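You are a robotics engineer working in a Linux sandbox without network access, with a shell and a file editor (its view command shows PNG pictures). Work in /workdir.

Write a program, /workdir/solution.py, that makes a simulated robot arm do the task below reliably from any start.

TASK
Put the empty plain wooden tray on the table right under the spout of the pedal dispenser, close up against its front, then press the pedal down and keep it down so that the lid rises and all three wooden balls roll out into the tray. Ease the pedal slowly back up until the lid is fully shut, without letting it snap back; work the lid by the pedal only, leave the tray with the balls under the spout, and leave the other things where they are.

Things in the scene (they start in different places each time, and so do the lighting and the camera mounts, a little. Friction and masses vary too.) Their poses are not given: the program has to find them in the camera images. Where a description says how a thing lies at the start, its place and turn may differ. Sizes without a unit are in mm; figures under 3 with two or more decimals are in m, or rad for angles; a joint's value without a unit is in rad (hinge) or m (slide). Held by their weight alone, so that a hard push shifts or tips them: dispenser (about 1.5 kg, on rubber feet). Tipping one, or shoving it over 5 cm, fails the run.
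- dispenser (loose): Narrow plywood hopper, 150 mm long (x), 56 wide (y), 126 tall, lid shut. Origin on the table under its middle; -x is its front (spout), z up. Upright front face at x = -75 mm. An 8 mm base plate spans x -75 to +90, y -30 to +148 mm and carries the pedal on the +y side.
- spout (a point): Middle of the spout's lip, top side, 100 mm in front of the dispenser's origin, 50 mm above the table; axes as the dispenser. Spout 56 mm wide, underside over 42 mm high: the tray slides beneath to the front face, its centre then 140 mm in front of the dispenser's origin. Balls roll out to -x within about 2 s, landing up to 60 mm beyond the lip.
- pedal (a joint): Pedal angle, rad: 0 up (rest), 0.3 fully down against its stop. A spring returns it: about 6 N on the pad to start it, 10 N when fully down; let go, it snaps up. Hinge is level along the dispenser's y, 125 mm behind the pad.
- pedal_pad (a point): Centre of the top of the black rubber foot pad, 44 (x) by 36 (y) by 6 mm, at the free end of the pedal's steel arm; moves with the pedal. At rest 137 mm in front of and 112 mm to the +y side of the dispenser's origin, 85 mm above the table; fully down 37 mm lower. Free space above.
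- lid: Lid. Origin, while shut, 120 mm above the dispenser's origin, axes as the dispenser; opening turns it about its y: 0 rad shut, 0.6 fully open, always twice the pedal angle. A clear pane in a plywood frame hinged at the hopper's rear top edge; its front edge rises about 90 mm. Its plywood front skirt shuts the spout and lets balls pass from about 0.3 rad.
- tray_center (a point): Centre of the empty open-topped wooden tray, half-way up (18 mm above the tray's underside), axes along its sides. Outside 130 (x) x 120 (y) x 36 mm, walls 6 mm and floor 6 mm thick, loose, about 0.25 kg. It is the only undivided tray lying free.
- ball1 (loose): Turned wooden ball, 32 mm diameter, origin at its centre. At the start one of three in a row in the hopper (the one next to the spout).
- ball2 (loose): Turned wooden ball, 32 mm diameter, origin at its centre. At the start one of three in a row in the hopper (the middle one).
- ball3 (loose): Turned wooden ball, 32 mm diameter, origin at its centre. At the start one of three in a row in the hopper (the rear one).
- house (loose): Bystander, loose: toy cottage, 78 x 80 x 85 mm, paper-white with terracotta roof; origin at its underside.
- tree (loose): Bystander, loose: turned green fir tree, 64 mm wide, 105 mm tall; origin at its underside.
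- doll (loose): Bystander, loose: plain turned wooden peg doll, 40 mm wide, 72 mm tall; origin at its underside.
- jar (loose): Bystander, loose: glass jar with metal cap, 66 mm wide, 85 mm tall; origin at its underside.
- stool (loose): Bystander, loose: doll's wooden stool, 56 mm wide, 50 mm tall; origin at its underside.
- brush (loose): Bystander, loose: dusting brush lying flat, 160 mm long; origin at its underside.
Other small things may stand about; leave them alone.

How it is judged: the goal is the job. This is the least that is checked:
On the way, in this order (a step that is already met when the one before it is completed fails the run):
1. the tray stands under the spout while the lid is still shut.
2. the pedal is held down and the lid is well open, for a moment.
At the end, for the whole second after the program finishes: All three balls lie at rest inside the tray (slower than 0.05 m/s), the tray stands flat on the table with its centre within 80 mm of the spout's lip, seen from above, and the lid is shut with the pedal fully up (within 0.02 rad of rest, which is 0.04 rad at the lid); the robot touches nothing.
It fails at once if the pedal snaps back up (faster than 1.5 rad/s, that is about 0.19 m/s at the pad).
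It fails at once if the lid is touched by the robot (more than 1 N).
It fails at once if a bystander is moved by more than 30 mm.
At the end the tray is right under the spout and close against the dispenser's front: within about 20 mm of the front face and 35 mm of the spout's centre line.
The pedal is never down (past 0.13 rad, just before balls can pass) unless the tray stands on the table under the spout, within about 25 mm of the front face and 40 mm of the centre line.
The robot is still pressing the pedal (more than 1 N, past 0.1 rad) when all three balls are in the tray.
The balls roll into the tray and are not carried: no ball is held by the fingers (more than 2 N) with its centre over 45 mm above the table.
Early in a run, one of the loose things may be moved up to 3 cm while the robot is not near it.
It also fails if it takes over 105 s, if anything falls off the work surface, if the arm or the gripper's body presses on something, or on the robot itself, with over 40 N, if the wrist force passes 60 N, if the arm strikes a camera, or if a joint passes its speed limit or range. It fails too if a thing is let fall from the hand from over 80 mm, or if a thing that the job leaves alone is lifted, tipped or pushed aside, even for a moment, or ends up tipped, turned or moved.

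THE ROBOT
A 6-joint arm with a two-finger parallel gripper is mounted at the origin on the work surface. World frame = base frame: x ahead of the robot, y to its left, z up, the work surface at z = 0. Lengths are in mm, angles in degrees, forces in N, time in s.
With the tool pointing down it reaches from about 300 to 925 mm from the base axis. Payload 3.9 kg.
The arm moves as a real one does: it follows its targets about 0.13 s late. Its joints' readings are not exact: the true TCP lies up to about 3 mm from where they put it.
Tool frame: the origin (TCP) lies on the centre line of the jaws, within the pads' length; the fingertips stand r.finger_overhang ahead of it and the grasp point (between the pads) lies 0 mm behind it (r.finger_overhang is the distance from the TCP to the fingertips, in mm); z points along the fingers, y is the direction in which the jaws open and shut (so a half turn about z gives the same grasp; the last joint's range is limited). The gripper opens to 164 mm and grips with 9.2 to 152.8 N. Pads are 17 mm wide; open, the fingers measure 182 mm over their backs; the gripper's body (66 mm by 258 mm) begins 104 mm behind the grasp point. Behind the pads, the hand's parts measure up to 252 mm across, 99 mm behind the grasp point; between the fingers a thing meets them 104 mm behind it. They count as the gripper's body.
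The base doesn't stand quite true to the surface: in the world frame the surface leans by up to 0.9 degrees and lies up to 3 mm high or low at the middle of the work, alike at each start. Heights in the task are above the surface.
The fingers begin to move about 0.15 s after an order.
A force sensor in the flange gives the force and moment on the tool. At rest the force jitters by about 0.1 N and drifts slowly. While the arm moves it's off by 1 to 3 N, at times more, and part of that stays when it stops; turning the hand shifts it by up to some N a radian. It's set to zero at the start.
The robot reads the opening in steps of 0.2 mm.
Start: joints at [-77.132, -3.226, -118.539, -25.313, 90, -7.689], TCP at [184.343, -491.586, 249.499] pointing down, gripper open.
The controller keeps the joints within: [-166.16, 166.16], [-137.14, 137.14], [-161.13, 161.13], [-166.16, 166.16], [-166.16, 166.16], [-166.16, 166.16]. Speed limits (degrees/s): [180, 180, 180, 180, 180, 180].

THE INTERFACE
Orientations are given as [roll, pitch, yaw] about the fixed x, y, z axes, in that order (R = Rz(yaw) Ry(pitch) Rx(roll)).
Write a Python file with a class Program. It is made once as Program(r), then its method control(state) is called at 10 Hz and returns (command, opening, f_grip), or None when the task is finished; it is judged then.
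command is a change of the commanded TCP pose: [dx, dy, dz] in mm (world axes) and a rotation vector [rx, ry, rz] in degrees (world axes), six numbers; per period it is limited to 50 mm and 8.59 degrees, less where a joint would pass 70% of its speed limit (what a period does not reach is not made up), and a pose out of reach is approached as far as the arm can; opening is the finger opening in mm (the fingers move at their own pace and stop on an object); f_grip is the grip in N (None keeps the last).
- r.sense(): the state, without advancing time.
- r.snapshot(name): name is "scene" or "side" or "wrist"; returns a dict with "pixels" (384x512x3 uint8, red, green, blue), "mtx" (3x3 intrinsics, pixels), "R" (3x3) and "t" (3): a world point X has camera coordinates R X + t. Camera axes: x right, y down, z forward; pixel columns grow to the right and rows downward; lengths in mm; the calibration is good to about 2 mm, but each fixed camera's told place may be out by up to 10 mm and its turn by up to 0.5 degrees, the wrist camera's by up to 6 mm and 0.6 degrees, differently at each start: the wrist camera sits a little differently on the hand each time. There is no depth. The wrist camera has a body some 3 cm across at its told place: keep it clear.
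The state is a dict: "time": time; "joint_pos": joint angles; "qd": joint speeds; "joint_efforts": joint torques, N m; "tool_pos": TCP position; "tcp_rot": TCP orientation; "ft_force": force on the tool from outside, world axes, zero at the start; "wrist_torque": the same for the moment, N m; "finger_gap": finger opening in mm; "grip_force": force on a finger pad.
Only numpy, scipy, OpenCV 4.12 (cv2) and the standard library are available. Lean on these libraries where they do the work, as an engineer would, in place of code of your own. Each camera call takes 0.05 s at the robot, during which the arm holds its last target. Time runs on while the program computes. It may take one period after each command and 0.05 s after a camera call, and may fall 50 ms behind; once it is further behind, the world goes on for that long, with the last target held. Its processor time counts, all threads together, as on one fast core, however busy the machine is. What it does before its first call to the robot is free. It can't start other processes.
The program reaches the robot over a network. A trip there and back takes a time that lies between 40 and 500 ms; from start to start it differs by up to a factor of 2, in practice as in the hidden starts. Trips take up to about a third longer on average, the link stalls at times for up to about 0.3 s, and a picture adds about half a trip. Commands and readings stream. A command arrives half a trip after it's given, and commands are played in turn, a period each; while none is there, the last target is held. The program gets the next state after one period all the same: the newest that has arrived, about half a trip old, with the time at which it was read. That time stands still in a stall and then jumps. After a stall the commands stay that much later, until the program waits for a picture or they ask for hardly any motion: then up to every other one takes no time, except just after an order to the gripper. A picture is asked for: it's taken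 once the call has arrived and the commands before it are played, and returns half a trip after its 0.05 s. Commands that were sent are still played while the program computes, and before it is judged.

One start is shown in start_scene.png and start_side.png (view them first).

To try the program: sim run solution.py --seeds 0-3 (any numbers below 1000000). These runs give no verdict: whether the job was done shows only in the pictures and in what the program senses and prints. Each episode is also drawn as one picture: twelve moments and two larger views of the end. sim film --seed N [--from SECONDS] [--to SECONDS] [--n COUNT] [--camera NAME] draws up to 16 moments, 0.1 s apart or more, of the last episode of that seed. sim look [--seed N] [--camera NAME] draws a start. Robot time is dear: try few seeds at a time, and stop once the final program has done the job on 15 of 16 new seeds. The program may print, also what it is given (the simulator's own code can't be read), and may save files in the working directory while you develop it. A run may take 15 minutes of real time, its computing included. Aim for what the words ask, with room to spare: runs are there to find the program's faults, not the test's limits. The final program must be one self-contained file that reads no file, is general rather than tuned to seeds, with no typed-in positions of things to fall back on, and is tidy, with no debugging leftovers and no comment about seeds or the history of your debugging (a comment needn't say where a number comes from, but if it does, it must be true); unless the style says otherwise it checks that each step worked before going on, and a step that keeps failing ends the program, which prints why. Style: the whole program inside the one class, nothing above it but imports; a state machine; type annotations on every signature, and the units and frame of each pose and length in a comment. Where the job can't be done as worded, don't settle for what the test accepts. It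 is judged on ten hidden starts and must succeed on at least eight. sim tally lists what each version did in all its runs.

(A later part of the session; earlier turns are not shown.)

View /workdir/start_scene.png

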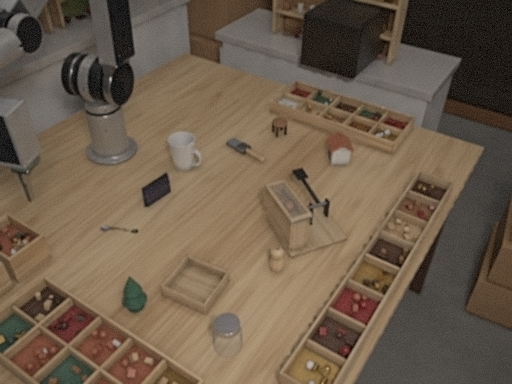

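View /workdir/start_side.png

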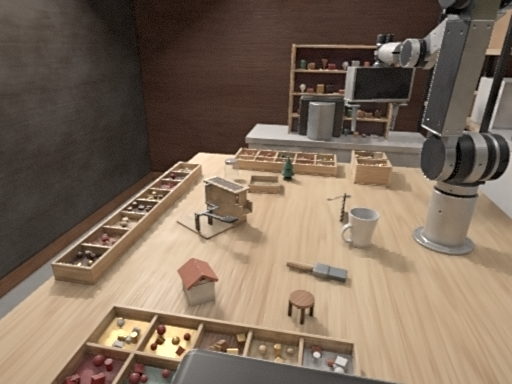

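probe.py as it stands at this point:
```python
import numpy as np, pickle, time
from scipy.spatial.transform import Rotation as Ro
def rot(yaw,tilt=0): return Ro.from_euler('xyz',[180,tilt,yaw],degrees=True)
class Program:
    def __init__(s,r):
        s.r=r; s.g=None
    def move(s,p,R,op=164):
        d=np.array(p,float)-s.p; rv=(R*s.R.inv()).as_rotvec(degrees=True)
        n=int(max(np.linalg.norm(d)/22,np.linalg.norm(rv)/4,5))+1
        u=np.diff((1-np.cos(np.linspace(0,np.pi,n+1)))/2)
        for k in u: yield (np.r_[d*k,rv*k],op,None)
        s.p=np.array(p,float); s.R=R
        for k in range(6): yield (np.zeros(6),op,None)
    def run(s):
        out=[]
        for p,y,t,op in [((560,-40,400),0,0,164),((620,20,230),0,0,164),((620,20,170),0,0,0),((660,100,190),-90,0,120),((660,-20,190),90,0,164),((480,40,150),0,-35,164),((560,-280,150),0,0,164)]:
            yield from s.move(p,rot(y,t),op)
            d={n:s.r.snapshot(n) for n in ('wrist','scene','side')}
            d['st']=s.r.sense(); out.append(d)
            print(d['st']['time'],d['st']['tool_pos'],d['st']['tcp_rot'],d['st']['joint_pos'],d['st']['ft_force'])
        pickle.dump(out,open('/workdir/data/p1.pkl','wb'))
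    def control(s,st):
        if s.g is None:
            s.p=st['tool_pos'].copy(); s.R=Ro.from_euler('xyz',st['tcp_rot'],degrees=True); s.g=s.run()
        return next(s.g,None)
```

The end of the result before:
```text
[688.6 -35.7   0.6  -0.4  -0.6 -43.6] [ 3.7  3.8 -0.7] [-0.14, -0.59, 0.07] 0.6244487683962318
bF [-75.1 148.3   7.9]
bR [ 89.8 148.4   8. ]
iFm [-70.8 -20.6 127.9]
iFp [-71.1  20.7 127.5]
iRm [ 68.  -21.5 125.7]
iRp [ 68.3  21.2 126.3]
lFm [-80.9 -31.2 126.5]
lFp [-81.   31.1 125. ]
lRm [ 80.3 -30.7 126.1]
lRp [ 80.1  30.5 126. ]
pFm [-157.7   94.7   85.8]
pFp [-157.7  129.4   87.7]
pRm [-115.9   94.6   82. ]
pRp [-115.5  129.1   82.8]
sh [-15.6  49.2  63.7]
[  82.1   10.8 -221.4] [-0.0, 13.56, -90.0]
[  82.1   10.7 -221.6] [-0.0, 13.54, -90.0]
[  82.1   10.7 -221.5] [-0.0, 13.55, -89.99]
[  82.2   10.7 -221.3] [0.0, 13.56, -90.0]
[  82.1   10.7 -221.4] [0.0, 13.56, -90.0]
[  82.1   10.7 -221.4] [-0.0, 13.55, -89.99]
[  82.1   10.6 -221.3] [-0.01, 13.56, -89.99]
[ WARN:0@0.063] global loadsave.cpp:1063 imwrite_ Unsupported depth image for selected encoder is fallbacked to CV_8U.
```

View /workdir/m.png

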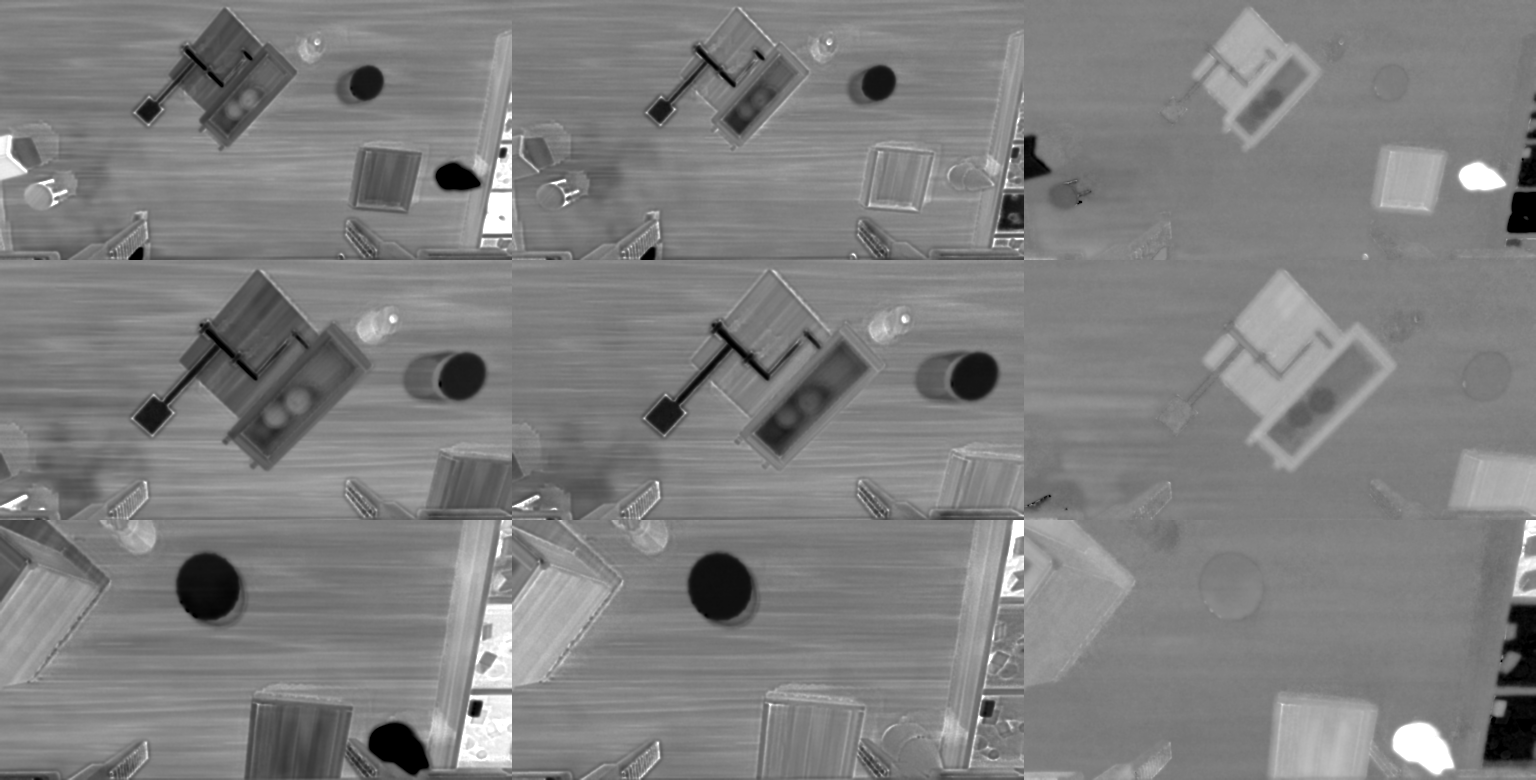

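```bash
cd /workdir; cat > solution.py <<'E'
"""Put the tray under the pedal dispenser's spout and dispense the three balls into it."""
import itertools
from collections import deque
from typing import Any, Callable, NamedTuple, Optional, Sequence

import cv2
import numpy as np
from scipy.ndimage import map_coordinates
from scipy.optimize import least_squares
from scipy.spatial.transform import Rotation


class Program:
    """State machine: find, grasp and place the tray, then work the pedal.

    Lengths are in mm, angles in degrees, forces in N and times in s. A thing's pose is
    [x, y, z, roll, pitch, yaw] in the world frame, with its origin under its middle. The tool
    always points down, so its pose is a world position and a world yaw.
    """

    class Part(NamedTuple):
        """A box of a thing's model."""
        look: str                       # "ply" or "black": its outline is measured; "cover": it only hides
        box: tuple                      # x0, x1, y0, y1, z0, z1: mm, the thing's frame
        pitch: float = 0.0              # degrees about the y axis through the box's centre

    class Model(NamedTuple):
        """What a thing looks like."""
        parts: tuple
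        patches: tuple                  # (cue, z, weight, x0, x1, y0, y1): mm, the thing's frame
        period: float                   # degrees of yaw after which it looks the same

    class View(NamedTuple):
        """A wrist picture, prepared for measuring."""
        images: dict                    # "ply" and "black": float images, high on such surfaces
        hidden: np.ndarray              # 1 where the hand or its load is in the way
        mtx: np.ndarray                 # intrinsics, pixels
        rot: np.ndarray                 # told rotation, world to camera
        shift: np.ndarray               # told translation, world to camera, mm

    class Fit(NamedTuple):
        """A model's outline fitted to pictures."""
        pose: np.ndarray                # world frame, mm and degrees
        mount: np.ndarray               # see Program.mount
        support: float                  # share of the outline found in place, in the worst picture
        error: float                    # mean outline error in the worst picture, pixels

    class Failure(Exception):
        """A step that cannot be made to work."""

    TRAY = Model(
        parts=(Part("ply", (-65, 65, -60, 60, 0, 36)),),
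        patches=(("ply", 20, 4, -55, 55, -55, 55),
                 ("table", 20, 1, 72, 88, -60, 60), ("table", 20, 1, -88, -72, -60, 60),
                 ("table", 20, 1, -60, 60, 72, 88), ("table", 20, 1, -60, 60, -88, -72)),
        period=90.0)
    DISPENSER = Model(
        parts=(Part("ply", (-75, 90, -30, 148, 0, 8)),                 # base plate
               Part("ply", (-75, 75, -28, 28, 8, 120)),                # hopper
               Part("ply", (-81, 80.5, -31, 31, 120, 126)),            # shut lid
               Part("black", (-159.4, -115.4, 94, 130, 79, 85), 8.6),  # pad at rest
               Part("cover", (-116, -14, 105, 119, 66, 74), 8.6),      # pedal arm
               Part("cover", (-24, -4, 45, 148, 8, 72)),               # shaft and its posts
               Part("cover", (68, 82, 28, 58, 90, 126)),               # lid crank
               Part("cover", (-101, -75, -28, 28, 42, 85))),           # spout
        patches=(("black", 85, 3, -154, -120, 99, 125), ("black", 85, 1, -110, -70, 108, 116),
                 ("black", 85, -1, -160, -80, 138, 150), ("black", 85, -1, -160, -80, 74, 86),
                 ("ply", 126, 1, -78, 78, 22, 30), ("ply", 126, 1, -78, 78, -30, -22),
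                 ("ply", 126, -1, -65, 60, -12, 12), ("ply", 8, 2, -70, 85, 70, 142),
                 ("ply", 8, -1, -70, 85, 156, 172)),
        period=360.0)

    # Dispenser frame, mm.
    FRONT_X = -75.0
    LIP_X = -100.0
    PAD = (-137.0, 112.0, 85.0)
    PEDAL_STROKE = 34.0                 # of 37: leaning on the stop would tip the dispenser
    TRAY_GAP = 3.0                      # left between the tray and the front face
    LIP_CLEARANCE = 9.0                 # between the tray and the lip while it is lowered
    # Tray frame, mm.
    TRAY_HALF_LENGTH = 65.0
    TRAY_WIDTH = 120.0
    GRASP_HEIGHT = 24.0
    BALL_RADIUS = 16.0
    # Hand.
    WIDE = 164.0                        # mm of opening: fingers out of the picture's middle
    AROUND_TRAY = 138.0                 # mm of opening
    GRIP = 15.0                         # N: light, so the tray slips rather than jams
    TRAVEL_Z = 185.0                    # TCP height, world, mm: a carried tray clears everything
    # TCP x, y, z (world, mm) from which the arm's working area is searched, in turn.
    SURVEY_POSES = ((570, -30, 440), (540, -230, 440), (540, 200, 440), (680, -30, 380))
    PLY_CONTRAST = 0.09                 # log(G^2 / RB) of plywood over that of the table
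    PERIOD = 0.1                        # s
    TRIES = 3

    def __init__(self, r: Any) -> None:
        cv2.setNumThreads(1)
        self.r = r
        self.state: Optional[Callable[[], Any]] = self.start
        self.now: dict = {}
        self.pos = np.zeros(3)          # commanded TCP position, world, mm
        self.yaw = 0.0                  # commanded tool yaw, world, degrees
        self.path: deque = deque()      # commands still to be sent
        self.opening = self.WIDE
        self.idle = 0                   # periods since the last command that asked for motion
        self.forces: deque = deque(maxlen=3)
        self.tare = np.zeros(3)         # force reading without contact, world, N
        self.force_limit: Optional[float] = None
        self.bumped = False
        self.tries: dict = {}
        # Correction to the told wrist camera: shift (mm) and rotation vector (degrees), camera frame.
        self.mount = np.zeros(6)
        self.calibrated = False
        self.tray_views: list = []
        self.tray = np.zeros(6)         # poses, world
        self.dispenser = np.zeros(6)
        self.carrying = False
        self.floor_z = 0.0              # TCP height (world, mm) at which a feeling move gives up
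        self.contact_z = 0.0            # TCP height (world, mm) of the last contact felt
        self.hold_until = 0.0           # s
        self.fault: Optional[str] = None

    # ------------------------------------------------------------------ control loop

    def control(self, state: dict) -> Optional[tuple]:
        """Play the queued motion; once the arm has arrived, run the current state."""
        self.now = state
        self.forces.append(np.asarray(state["ft_force"], float))
        if self.force_limit is not None and np.linalg.norm(self.force()) > self.force_limit:
            self.path.clear()
            self.force_limit = None
            self.bumped = True
        try:
            if not self.path and self.ready():
                if self.state is None:
                    return None
                self.force_limit = None
                self.state = self.state()
        except self.Failure as why:
            print(f"Stopped: {why}")
            return None
        command = self.path.popleft() if self.path else np.zeros(6)
        self.pos = self.pos + command[:3]
        self.yaw += command[5]
        self.idle = 0 if command.any() else self.idle + 1
        return command, self.opening, self.GRIP

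    def ready(self) -> bool:
        """Whether the current state may run: most wait until the arm stands at its target."""
        if self.state in (self.start, self.feel_table, self.feel_pedal):
            return True
        miss = np.linalg.norm(self.now["tool_pos"] - self.pos)
        turn = abs(self.wrap(self.now["tcp_rot"][2] - self.yaw))
        still = np.abs(self.now["qd"]).max() < 0.6
        if self.idle >= 2 and still and miss < 1.0 and turn < 0.3:
            return True
        if self.idle < 20 or not still:
            return False
        if miss > 3.0 or turn > 1.0:
            self.retry("the arm does not reach its target")
            goal, yaw = self.pos, self.yaw
            self.pos = np.array(self.now["tool_pos"], float)
            self.yaw += self.wrap(self.now["tcp_rot"][2] - self.yaw)
            if not self.bumped:
                self.move(goal, yaw, speed=60)
            return False
        return True

    def retry(self, why: str, limit: int = TRIES) -> None:
        """Count a failed attempt, and give up when it keeps happening."""
        self.tries[why] = self.tries.get(why, 0) + 1
        if self.tries[why] >= limit:
            raise self.Failure(why)
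        print(f"Trying again: {why}")

    # ------------------------------------------------------------------ states: the tray

    def start(self) -> Callable:
        """Point the tool straight down and rise to the first survey pose."""
        self.pos = np.array(self.now["tool_pos"], float)
        self.yaw = float(self.now["tcp_rot"][2])
        down = Rotation.from_euler("xyz", [180, 0, self.yaw], degrees=True)
        lean = down * Rotation.from_euler("xyz", self.now["tcp_rot"], degrees=True).inv()
        self.path.append(np.r_[0, 0, 0, lean.as_rotvec(degrees=True)])
        self.move(self.SURVEY_POSES[0], 0.0)
        return self.survey

    def survey(self) -> Callable:
        """Find the dispenser and the tray from high up."""
        view = self.look()
        if not self.dispenser.any():
            fit = self.locate(self.DISPENSER, view)
            if fit is not None:
                self.dispenser = fit.pose
        if not self.tray.any():
            fit = self.locate(self.TRAY, view)
            if fit is not None:
                self.tray = fit.pose
        if self.dispenser.any() and self.tray.any():
            self.view_tray(0.0, 250.0)
            return self.measure_tray
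        why = "the tray or the dispenser is not found"
        self.retry(why, len(self.SURVEY_POSES))
        self.move(self.SURVEY_POSES[self.tries[why]], 0.0)
        return self.survey

    def measure_tray(self) -> Callable:
        """Measure the tray, and the camera's mount from pictures a quarter turn apart."""
        view = self.look()
        fit = self.locate(self.TRAY, view, self.tray)
        if fit is None:
            self.retry("the tray is not recognised from close by")
            self.tray_views = []
            self.view_tray(0.0, 280.0)
            return self.measure_tray
        self.tray = fit.pose
        if not self.calibrated:
            self.tray_views.append(view)
            if len(self.tray_views) == 3:
                fit = self.fit(self.TRAY, self.tray_views, self.tray, calibrate=True)
                self.calibrated = fit.support > 0.7 and fit.error < 0.7
                if self.calibrated:
                    self.tray, self.mount = fit.pose, fit.mount
                else:
                    self.retry("the pictures of the tray disagree")
                    self.tray_views = [view]
        if not self.calibrated:
            self.view_tray(90.0 if len(self.tray_views) == 1 else 0.0, self.TRAVEL_Z)
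            return self.measure_tray
        self.opening = self.AROUND_TRAY
        self.move(np.r_[self.tray[:2], self.TRAVEL_Z - 30], self.grasp_yaw())
        return self.reach_tray

    def reach_tray(self) -> Callable:
        """Lower the fingers on either side of the tray."""
        grasp = self.place(self.tray, (0, 0, self.GRASP_HEIGHT))
        self.guard(10.0)
        self.move(grasp + [0, 0, 35], speed=150)
        self.move(grasp, speed=40)
        return self.close_fingers

    def close_fingers(self) -> Callable:
        if self.bumped:
            return self.regrasp("the fingers met something on the way to the tray")
        self.opening = self.TRAY_WIDTH - 15
        self.hold_until = self.now["time"] + 3.0
        return self.lift_tray

    def lift_tray(self) -> Callable:
        """Once the grip is good, carry the tray to where the dispenser shows beyond it."""
        if not self.holding():
            if self.now["time"] < self.hold_until:
                return self.lift_tray
            return self.regrasp("the fingers did not close on the tray")
        self.carrying = True
        self.pause(0.2)
        if self.near_spout():
            self.move(self.pos + [0, 0, 2], speed=20)
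            self.move(self.pos_after_path() + self.along_dispenser(-40), speed=60)
        self.move(np.r_[self.pos_after_path()[:2], self.TRAVEL_Z], speed=220)
        self.view_dispenser(290.0)
        return self.measure_dispenser

    def measure_dispenser(self) -> Callable:
        """Measure the dispenser afresh and bring the tray above the table in front of the spout."""
        if not self.holding():
            raise self.Failure("the tray has slipped from the fingers")
        fit = self.locate(self.DISPENSER, self.look(), self.dispenser)
        if fit is None:
            self.retry("the dispenser is not recognised from close by")
            self.view_dispenser(self.pos[2] + 50)
            return self.measure_dispenser
        self.dispenser = fit.pose
        x = self.LIP_X - self.LIP_CLEARANCE - self.TRAY_HALF_LENGTH
        spot = self.place(self.dispenser, (x, 0, 0))
        self.move(np.r_[spot[:2], self.TRAVEL_Z], self.reachable_yaw(self.dispenser[5], spot))
        return self.lower_tray

    def lower_tray(self) -> Callable:
        table_z = self.dispenser[2] + self.GRASP_HEIGHT
        self.floor_z = table_z - 15
        self.guard(10.0)
        self.move(np.r_[self.pos[:2], table_z + 10], speed=110)
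        return self.begin_feeling_table

    def begin_feeling_table(self) -> Callable:
        if self.bumped:
            self.retry("the tray met something on its way down")
            self.bumped = False
            self.move(np.r_[self.pos[:2], self.TRAVEL_Z], speed=150)
            self.view_dispenser(290.0)
            return self.measure_dispenser
        self.guard(None)
        return self.feel_table

    def feel_table(self) -> Callable:
        return self.slide_tray if self.feel("the table") else self.feel_table

    def slide_tray(self) -> Callable:
        """Raise the tray a hair off the table and pass it beneath the spout."""
        x = self.FRONT_X - self.TRAY_GAP - self.TRAY_HALF_LENGTH
        spot = np.r_[self.place(self.dispenser, (x, 0, 0))[:2], self.contact_z + 1.5]
        self.move(np.r_[self.pos[:2], spot[2]], speed=15)
        self.move(spot, speed=25)
        self.move(spot - [0, 0, 1.5], speed=10)
        return self.release_tray

    def release_tray(self) -> Callable:
        self.opening = self.TRAY_WIDTH + 12
        self.hold_until = self.now["time"] + 3.0
        return self.leave_tray

    def leave_tray(self) -> Callable:
        """Once the fingers are open, rise and turn the hand lengthwise to the dispenser."""
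        if self.now["finger_gap"] < self.opening - 2:
            if self.now["time"] < self.hold_until:
                return self.leave_tray
            raise self.Failure("the fingers do not open")
        self.carrying = False
        self.tray = np.r_[self.pos[:2], self.dispenser[2:]]
        self.move(np.r_[self.pos[:2], self.TRAVEL_Z], speed=180)
        self.view_pedal(220.0)
        return self.check_tray

    def check_tray(self) -> Callable:
        """See that the tray stands under the spout, and bring the shut fingers over the pad."""
        view = self.look()
        dispenser = self.fit(self.DISPENSER, [view], self.dispenser, beside=(self.TRAY, self.tray))
        tray = self.fit(self.TRAY, [view], self.tray, beside=(self.DISPENSER, dispenser.pose))
        if min(dispenser.support, tray.support) < 0.6:
            self.retry("the tray is not recognised under the spout")
            self.view_pedal(self.pos[2] + 40)
            return self.check_tray
        self.dispenser, self.tray = dispenser.pose, tray.pose
        x, y, _ = self.turn(self.dispenser).T @ (self.tray[:3] - self.dispenser[:3])
        gap = self.FRONT_X - self.TRAY_HALF_LENGTH - x
        print(f"Tray: {gap:.1f} mm from the front face, {y:.1f} mm off the centre line")
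        if gap > 12 or abs(y) > 15:
            self.retry("the tray is not close under the spout")
            self.opening = self.TRAY_WIDTH + 14
            self.move(np.r_[self.tray[:2], self.TRAVEL_Z], self.grasp_yaw())
            return self.reach_tray
        self.opening = 0.0
        pad = self.place(self.dispenser, self.PAD)
        self.move(np.r_[pad[:2], self.TRAVEL_Z])
        self.hold_until = self.now["time"] + 6.0
        return self.reach_pedal

    # ------------------------------------------------------------------ states: the pedal

    def reach_pedal(self) -> Callable:
        if self.now["finger_gap"] > 30:
            if self.now["time"] < self.hold_until:
                return self.reach_pedal
            raise self.Failure("the fingers do not shut")
        touch_z = self.place(self.dispenser, self.PAD)[2] + self.r.finger_overhang
        self.floor_z = touch_z - 15
        self.move(np.r_[self.pos[:2], touch_z + 11], speed=110)
        return self.begin_feeling_pedal

    def begin_feeling_pedal(self) -> Callable:
        self.guard(None)
        return self.feel_pedal

    def feel_pedal(self) -> Callable:
        return self.press_pedal if self.feel("the pedal") else self.feel_pedal

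    def press_pedal(self) -> Callable:
        """Push the pad straight down: its arc strays only a millimetre from the vertical."""
        self.force_limit = 15.0
        self.move(np.r_[self.pos[:2], self.contact_z - self.PEDAL_STROKE], speed=22)
        self.pause(2.5)
        self.hold_until = self.now["time"] + 13.0
        return self.hold_pedal

    def hold_pedal(self) -> Callable:
        """Keep the pedal down until all the balls are seen in the tray, then ease it up."""
        if self.force()[2] < 3.0:
            self.fault = "the pedal is not felt under the fingers"
        else:
            balls = self.count_balls(self.look())
            if balls < 3 and self.now["time"] < self.hold_until:
                self.pause(0.7)
                return self.hold_pedal
            if balls < 3:
                self.fault = f"only {balls} of the balls are seen in the tray"
        self.pause(0.5)
        self.move(np.r_[self.pos[:2], self.contact_z + 6], speed=16)
        self.view_pedal(220.0, rise_first=True)
        return self.check_end

    def check_end(self) -> Optional[Callable]:
        """See that the dispenser has its resting outline again: lid shut, pedal up."""
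        if self.fault is not None:
            raise self.Failure(self.fault)
        fit = self.fit(self.DISPENSER, [self.look()], self.dispenser, beside=(self.TRAY, self.tray))
        if fit.support < 0.6:
            self.retry("the lid is not seen shut")
            self.pause(0.5)
            return self.check_end
        print("Done: the balls are in the tray and the lid is shut")
        return None

    def regrasp(self, why: str) -> Callable:
        """Let go, rise, and measure the tray again."""
        self.retry(why)
        self.bumped = False
        self.opening = self.AROUND_TRAY
        self.pause(0.8)
        self.move(np.r_[self.pos[:2], self.TRAVEL_Z], speed=150)
        self.view_tray(0.0, 220.0)
        return self.measure_tray

    # ------------------------------------------------------------------ motion and touch

    def move(self, goal: Sequence[float], yaw: Optional[float] = None, speed: float = 330.0) -> None:
        """Queue a smooth straight move to `goal` (world, mm) and `yaw`; `speed` is its peak, mm/s."""
        step = np.zeros(6)
        step[:3] = np.asarray(goal, float) - self.pos_after_path()
        if yaw is not None:
            step[5] = yaw - self.yaw - sum(command[5] for command in self.path)
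        cruise = max(np.linalg.norm(step[:3]) / speed, abs(step[5]) / 75.0) / self.PERIOD
        ramp = 4 if speed > 60 else 2   # periods
        count = int(np.ceil(cruise)) + ramp
        shares = np.minimum(np.minimum(np.arange(1, count + 1), np.arange(count, 0, -1)), ramp + 1)
        self.path.extend(np.outer(shares / shares.sum(), step))

    def pause(self, seconds: float) -> None:
        self.path.extend(np.zeros((round(seconds / self.PERIOD), 6)))

    def pos_after_path(self) -> np.ndarray:
        """TCP position (world, mm) once the queued commands are played."""
        return self.pos + sum((command[:3] for command in self.path), np.zeros(3))

    def force(self) -> np.ndarray:
        """Contact force on the tool, world axes, N."""
        return self.forces[-1] - self.tare

    def guard(self, limit: Optional[float]) -> None:
        """Zero the force, and drop the coming motion should it pass `limit` (N)."""
        self.tare = np.mean(self.forces, axis=0)
        self.force_limit = limit
        self.bumped = False

    def feel(self, what: str) -> bool:
        """Creep down until touch; the target never leads the reading by much, whatever the lag."""
        z = float(self.now["tool_pos"][2])
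        if self.force()[2] > 3.5:
            self.contact_z = z
            return True
        if z < self.floor_z:
            raise self.Failure(f"{what} is not felt where it should be")
        step = np.clip(self.pos[2] - (z - 2.5), 0.0, 0.6)
        self.path.append(np.array([0, 0, -step, 0, 0, 0]))
        return False

    def holding(self) -> bool:
        return abs(self.now["finger_gap"] - self.TRAY_WIDTH) < 4 and self.now["grip_force"] > self.GRIP / 2

    def near_spout(self) -> bool:
        """Whether the tray may reach beneath the spout."""
        x, y, _ = self.turn(self.dispenser).T @ (self.tray[:3] - self.dispenser[:3])
        return -172 < x < -120 and abs(y) < 60

    def along_dispenser(self, distance: float) -> np.ndarray:
        """Level world vector of `distance` mm along the dispenser's x."""
        return self.place(np.r_[0, 0, 0, 0, 0, self.dispenser[5]], (distance, 0, 0))

    def reachable_yaw(self, yaw: float, at: np.ndarray, period: float = 360.0) -> float:
        """Of the yaws equal to `yaw`, the one nearest mid-range of the last joint at `at` (world, mm)."""
        middle = np.degrees(np.arctan2(at[1], at[0])) - 7.0
        return middle + self.wrap(yaw - middle, period)

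    def grasp_yaw(self) -> float:
        """Tool yaw that puts the jaws across the tray's width."""
        return self.reachable_yaw(self.tray[5], self.tray, 180.0)

    def aim(self, target: np.ndarray, yaw: float, z: float, ahead: float) -> None:
        """Move the TCP to height `z` with `target` (world) lying `ahead` mm along the tool's x."""
        self.move(np.r_[target[:2] - self.place(np.r_[0, 0, 0, 0, 0, yaw], (ahead, 0, 0))[:2], z], yaw)

    def view_tray(self, turned: float, z: float) -> None:
        """Put the camera over the tray, `turned` degrees from the grasp, TCP at height `z`."""
        yaw = self.grasp_yaw()
        self.opening = self.WIDE
        self.aim(self.tray, yaw - np.copysign(turned, yaw - self.reachable_yaw(0, self.tray, 1e-3)), z, 80)

    def view_dispenser(self, z: float) -> None:
        """Put the camera over the dispenser's front, looking past the carried tray."""
        target = self.place(self.dispenser, (-150, 30, 0))
        self.aim(target, self.reachable_yaw(self.dispenser[5], target), z, 80)

    def view_pedal(self, z: float, rise_first: bool = False) -> None:
        """Put the camera over the spout, with the hand turned as for pressing the pedal."""
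        if rise_first:
            self.move(np.r_[self.pos_after_path()[:2], self.TRAVEL_Z], speed=180)
        target = self.place(self.dispenser, (-125, 20, 0))
        self.aim(target, self.reachable_yaw(self.dispenser[5] - 90, target), z, 80)

    # ------------------------------------------------------------------ geometry

    @staticmethod
    def wrap(angle: float, period: float = 360.0) -> float:
        return (angle + period / 2) % period - period / 2

    @staticmethod
    def turn(pose: np.ndarray) -> np.ndarray:
        return Rotation.from_euler("xyz", pose[3:], degrees=True).as_matrix()

    def place(self, pose: np.ndarray, points: Any) -> np.ndarray:
        """World coordinates (mm) of `points` given in the frame `pose`."""
        return np.asarray(points, float) @ self.turn(pose).T + pose[:3]

    @staticmethod
    def corners(part: Part) -> np.ndarray:
        """The part's corners, mm, in its thing's frame."""
        points = np.array(list(itertools.product(*np.reshape(part.box, (3, 2)))), float)
        centre = points.mean(axis=0)
        return Rotation.from_euler("y", part.pitch, degrees=True).apply(points - centre) + centre

    @staticmethod
    def camera_matrix(view: View, mount: np.ndarray) -> np.ndarray:
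        """3x4 projection from the world (mm) to pixels, with the mount corrected."""
        fix = cv2.Rodrigues(np.radians(mount[3:]))[0]
        return view.mtx @ np.c_[fix @ view.rot, fix @ view.shift + mount[:3]]

    def project(self, view: View, mount: np.ndarray, points: np.ndarray) -> np.ndarray:
        """Pixels (column, row) of world `points` (mm)."""
        camera = self.camera_matrix(view, mount)
        rays = points @ camera[:, :3].T + camera[:, 3]
        return rays[:, :2] / rays[:, 2:]

    @staticmethod
    def paint(mask: np.ndarray, pixels: np.ndarray) -> None:
        """Set the convex hull of `pixels` in `mask`."""
        cv2.fillConvexPoly(mask, cv2.convexHull(np.rint(pixels).astype(np.int32)), 1)

    # ------------------------------------------------------------------ vision

    def look(self) -> View:
        """Take a wrist picture and work out its cues and what the hand hides in it."""
        shot = self.r.snapshot("wrist")
        rgb = cv2.GaussianBlur(shot["pixels"].astype(np.float32), (0, 0), 0.7)
        hidden = np.zeros(rgb.shape[:2], np.uint8)
        view = self.View({}, hidden, shot["mtx"], shot["R"], shot["t"])
        half = self.now["finger_gap"] / 2
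        boxes = [(-90, 28, -250, 250, -104, -99),                       # tool frame, mm
                 (-13, 13, half - 5, half + 18, -100, 14), (-13, 13, -half - 18, -half + 5, -100, 14)]
        if self.carrying:
            boxes.append((-70, 73, -67, 67, -14, self.GRASP_HEIGHT))
        tool = np.r_[self.now["tool_pos"], self.now["tcp_rot"]]
        for box in boxes:
            points = self.place(tool, self.corners(self.Part("cover", box)))
            self.paint(hidden, self.project(view, self.mount, points))
        # log(G^2 / RB) tells plywood from the table, in light and in shadow alike.
        tint = np.log(rgb + 5) @ np.array([-1, 2, -1], np.float32)
        grey = rgb.mean(axis=2)
        view.images["ply"] = (tint - np.median(tint[hidden == 0])) / self.PLY_CONTRAST
        view.images["black"] = 1 - grey / np.median(grey[hidden == 0])
        return view

    def flatten(self, view: View, image: np.ndarray, frame: np.ndarray, cell: float, size: tuple) -> np.ndarray:
        """Resample `image` on the x-y plane of the world pose `frame`, `cell` mm a pixel; 0 if unseen."""
        plane = np.vstack([np.c_[self.turn(frame)[:, :2] * cell, frame[:3]], [0, 0, 1]])
        return cv2.warpPerspective(np.where(view.hidden, 0, image).astype(np.float32),
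                                   self.camera_matrix(view, self.mount) @ plane, size,
                                   flags=cv2.INTER_LINEAR | cv2.WARP_INVERSE_MAP)

    def search(self, model: Model, view: View, near: Optional[np.ndarray]) -> np.ndarray:
        """Rough world pose of `model`: the best match of its patches, around `near` or anywhere."""
        ply, black = view.images["ply"], view.images["black"]
        cues = {"ply": np.clip(np.minimum(ply - 0.5, 2.5 - ply) * 4, -1, 1),
                "table": np.clip((0.5 - np.abs(ply)) * 4, -1, 1),
                "black": np.clip((black - 0.5) * 6, -1, 1)}
        cell, radius = 4.0, 52          # mm a cell; cells from the template's middle to its side
        if near is None:
            centre, span, yaws = self.now["tool_pos"][:2], 130, np.arange(0, model.period, 6.0)
        else:
            centre, span, yaws = near[:2], 14, near[5] + np.arange(-21, 22, 3.0)
        corner = centre - (span + radius) * cell
        size = (2 * (span + radius) + 1,) * 2
        layers = {(cue, z): self.flatten(view, cues[cue], np.r_[corner, z, 0, 0, 0], cell, size)
                  for cue, z in {patch[:2] for patch in model.patches}}
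        grid = (np.mgrid[-radius:radius + 1, -radius:radius + 1] * cell).astype(np.float32)
        best, pose = -np.inf, np.zeros(6)
        for yaw in yaws:
            cos, sin = np.cos(np.radians(yaw)), np.sin(np.radians(yaw))
            x, y = cos * grid[1] + sin * grid[0], cos * grid[0] - sin * grid[1]
            templates = {key: np.zeros(x.shape, np.float32) for key in layers}
            for cue, z, weight, x0, x1, y0, y1 in model.patches:
                inside = (x >= x0) & (x <= x1) & (y >= y0) & (y <= y1)
                templates[cue, z][inside] += weight / inside.sum()
            score = sum(cv2.matchTemplate(layers[key], templates[key], cv2.TM_CCORR) for key in layers)
            _, top, _, where = cv2.minMaxLoc(score)
            if top > best:
                best, pose = top, np.r_[centre + (np.array(where) - span) * cell, 0, 0, 0, yaw]
        return pose

    def locate(self, model: Model, view: View, near: Optional[np.ndarray] = None) -> Optional[Fit]:
        """Search for `model` and fit it, in each of the turns the search cannot tell apart."""
        rough = self.search(model, view, near)
        turns = (0.0, 90.0) if model is self.TRAY else (0.0,)
        fits = [self.fit(model, [view], rough + [0, 0, 0, 0, 0, turn]) for turn in turns]
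        best = min(fits, key=lambda fit: fit.error)
        return best if best.support > 0.6 else None

    def outline(self, model: Model, view: View, pose: np.ndarray, mount: np.ndarray,
                beside: Optional[tuple]) -> list:
        """Points of the model's visible outline: (look, points in its frame, pixels, outward normals)."""
        things = [(model, pose)] + ([beside] if beside else [])
        masks = {look: np.zeros_like(view.hidden) for look in ("ply", "black", "cover")}
        for thing, at in things:
            for part in thing.parts:
                self.paint(masks[part.look], self.project(view, mount, self.place(at, self.corners(part))))
        found = []
        for part in model.parts:
            if part.look == "cover":
                continue
            corners = self.corners(part)
            flat = self.project(view, mount, self.place(pose, corners))
            hull = cv2.convexHull(flat.astype(np.float32), returnPoints=False).ravel()
            points, normals = [np.zeros((0, 3))], [np.zeros((0, 2))]
            for a, b in zip(hull, np.roll(hull, -1)):
                side = flat[b] - flat[a]
                length = np.linalg.norm(side)
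                if 8 < length < 1000:
                    shares = np.arange(3.5, length - 3, 2.0 if part.look == "black" else 3.0) / length
                    points.append(corners[a] + np.outer(shares, corners[b] - corners[a]))
                    normals.append(np.tile([side[1] / length, -side[0] / length], (len(shares), 1)))
            points, normals = np.vstack(points), np.vstack(normals)
            pixels = self.project(view, mount, self.place(pose, points))
            covered = view.hidden | masks["cover"] | masks["black"]
            if part.look == "ply":
                outside, inside = covered | masks["ply"], covered
            else:
                outside, inside = covered, view.hidden
            keep = np.ones(len(points), bool)
            for mask, distance in ((inside, -3), (outside, 2), (outside, 5)):
                keep &= map_coordinates(mask, (pixels + distance * normals).T[::-1], order=0, cval=1) == 0
            found.append((part.look, points[keep], pixels[keep], normals[keep]))
        return found

    def edges(self, model: Model, view: View, pose: np.ndarray, mount: np.ndarray,
              beside: Optional[tuple], reach: float) -> tuple:
        """Seek the edge within `reach` pixels of each outline point.

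        Returns the points (mm, the thing's frame), their normals, the edge pixels and whether found.
        """
        offsets = np.arange(-reach - 1.5, reach + 1.6, 0.5)
        rows = []
        for look, points, pixels, normals in self.outline(model, view, pose, mount, beside):
            line = pixels[:, None] + offsets[:, None] * normals[:, None]
            profile = map_coordinates(np.clip(view.images[look], -0.5, 1.6), line.T[::-1], order=1,
                                      mode="nearest").T
            drop = profile[:, :-4] - profile[:, 4:]
            index = np.arange(len(drop))
            peak = drop[:, 1:-1].argmax(axis=1) + 1
            left, top, right = (drop[index, peak + k] for k in (-1, 0, 1))
            bend = np.minimum(left - 2 * top + right, -1e-6)
            offset = offsets[peak + 2] + 0.5 * np.clip((left - right) / (2 * bend), -1, 1)
            rows.append((points, normals, pixels + offset[:, None] * normals, top > 0.15))
        return tuple(np.concatenate(column) for column in zip(*rows))

    def fit(self, model: Model, views: list, pose: np.ndarray, calibrate: bool = False,
            beside: Optional[tuple] = None) -> Fit:
        """Fit the model's pose, and with `calibrate` the camera's mount, to the edges in `views`.

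        `beside` is the (model, pose) of a thing that hides part of the outline.
        """
        # Unknowns: the pose, how far edges seem to lie outside the outline (pixels), the mount.
        guess = np.r_[pose, 0.0, self.mount] if calibrate else np.r_[pose, 0.0]
        stiffness = np.array([0, 0, 0.5, 4, 4, 0, 4, 0.4, 0.4, 0.5, 4, 4, 4])[:len(guess)]

        def mount_of(unknowns: np.ndarray) -> np.ndarray:
            return unknowns[7:] if calibrate else self.mount

        def misses(unknowns: np.ndarray, view: View, match: tuple) -> np.ndarray:
            points, normals, pixels, _ = match
            drawn = self.project(view, mount_of(unknowns), self.place(unknowns[:6], points))
            return ((pixels - drawn) * normals).sum(axis=1) - unknowns[6]

        def residuals(unknowns: np.ndarray, matches: list, scale: float) -> np.ndarray:
            errors = np.concatenate([misses(unknowns, v, m)[m[3]] for v, m in zip(views, matches)])
            robust = np.sign(errors) * scale * np.sqrt(np.log1p((errors / scale) ** 2))
            return np.r_[robust, unknowns * stiffness]

        for reach in (12, 8, 4, 3) if calibrate else (8, 4, 3):
            matches = [self.edges(model, view, guess[:6], mount_of(guess), beside, reach) for view in views]
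            if min(match[3].sum() for match in matches) < 25:
                return self.Fit(pose, self.mount, 0.0, np.inf)
            guess = least_squares(residuals, guess, args=(matches, reach / 4), method="lm", xtol=1e-5,
                                  ftol=1e-4).x
        errors = [np.where(m[3], np.minimum(np.abs(misses(guess, v, m)), 2), 2) for v, m in zip(views, matches)]
        return self.Fit(guess[:6], mount_of(guess), min(np.mean(e < 1.2) for e in errors),
                        max(np.mean(e) for e in errors))

    def count_balls(self, view: View) -> int:
        """Count the balls in the tray: discs that lack the plywood's tint."""
        frame = np.r_[self.place(self.tray, (-59, -54, 6 + self.BALL_RADIUS)), self.tray[3:]]
        ball = self.flatten(view, np.clip((0.7 - view.images["ply"]) * 3, 0, 1), frame, 1.0, (119, 109))
        radius = int(self.BALL_RADIUS)
        disc = cv2.getStructuringElement(cv2.MORPH_ELLIPSE, (2 * radius - 3,) * 2).astype(np.float32)
        for count in range(3):
            _, top, _, (x, y) = cv2.minMaxLoc(cv2.matchTemplate(ball, disc / disc.sum(), cv2.TM_CCORR))
            if top < 0.3:
                return count
            cv2.circle(ball, (x + radius - 2, y + radius - 2), radius + 2, 0, -1)
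        return 3
E
cat > off.py <<'E'
import pickle,numpy as np,cv2,time,importlib,sys
from solution import Program
np.set_printoptions(precision=2,suppress=True,linewidth=200)
class R:
    finger_overhang=11
    def snapshot(s,n): return s.shot
def mk():
    r=R();return Program(r)
def look(P,shot,st,carry=False):
    P.r.shot=shot;P.now=st;P.carrying=carry;return P.look()
def draw(P,shot,view,items,mount=None,k=2):
    im=cv2.resize(shot['pixels'][:280,:,::-1],None,fx=k,fy=k,interpolation=cv2.INTER_CUBIC)
    mount=P.mount if mount is None else mount
    cs,_=cv2.findContours(cv2.resize(view.hidden[:280],None,fx=k,fy=k,interpolation=0),cv2.RETR_LIST,cv2.CHAIN_APPROX_SIMPLE);cv2.drawContours(im,cs,-1,(255,255,0),1)
    for m,pose,b in items:
        pts,n,px,ok=P.edges(m,view,pose,mount,b,3)
        d=P.project(view,mount,P.place(pose,pts))
        for p,q,o in zip(d,px,ok):
            good=o and np.linalg.norm(p-q)<1.2
            cv2.circle(im,tuple(np.rint((p+.5)*k-.5).astype(int).tolist()),1,(255,0,0) if good else (0,0,255),-1)
    return im
if __name__=='__main__':
    D=pickle.load(open('data/p1.pkl','rb'));P=mk();ims=[];V=[]
    for i,d in enumerate(D[:5]):
        v=look(P,d['wrist'],d['st']);V.append(v);it=[]
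        for m in ([P.DISPENSER,P.TRAY] if i==0 else [P.DISPENSER]):
            t=time.process_time();f=P.locate(m,v,None if i==0 else disp);print(i,f,time.process_time()-t)
            if m is P.DISPENSER: disp=f.pose
            it.append((m,f.pose,None))
        ims.append(draw(P,d['wrist'],v,it))
    t=time.process_time();print(P.fit(P.DISPENSER,V,disp,True),time.process_time()-t)
    print(np.percentile(V[0].images['ply'][155:200,365:405],[5,50,95]))
    cv2.imwrite('m.png',np.vstack([np.hstack(ims[:2]),np.hstack(ims[2:4])]))
E
OMP_NUM_THREADS=1 python3 off.py
```

View /workdir/m.png

```text
Traceback (most recent call last):
  File "/workdir/off.py", line 27, in <module>
    t=time.process_time();f=P.locate(m,v,None if i==0 else disp);print(i,f,time.process_time()-t)
                            ~~~~~~~~^^^^^^^^^^^^^^^^^^^^^^^^^^^^
  File "/workdir/solution.py", line 603, in locate
    fits = [self.fit(model, [view], rough + [0, 0, 0, 0, 0, turn]) for turn in turns]
            ~~~~~~~~^^^^^^^^^^^^^^^^^^^^^^^^^^^^^^^^^^^^^^^^^^^^^^
  File "/workdir/solution.py", line 677, in fit
    def misses(unknowns: np.ndarray, view: View, match: tuple) -> np.ndarray:
                                           ^^^^
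NameError: name 'View' is not defined. Did you mean: 'self.View'?
```

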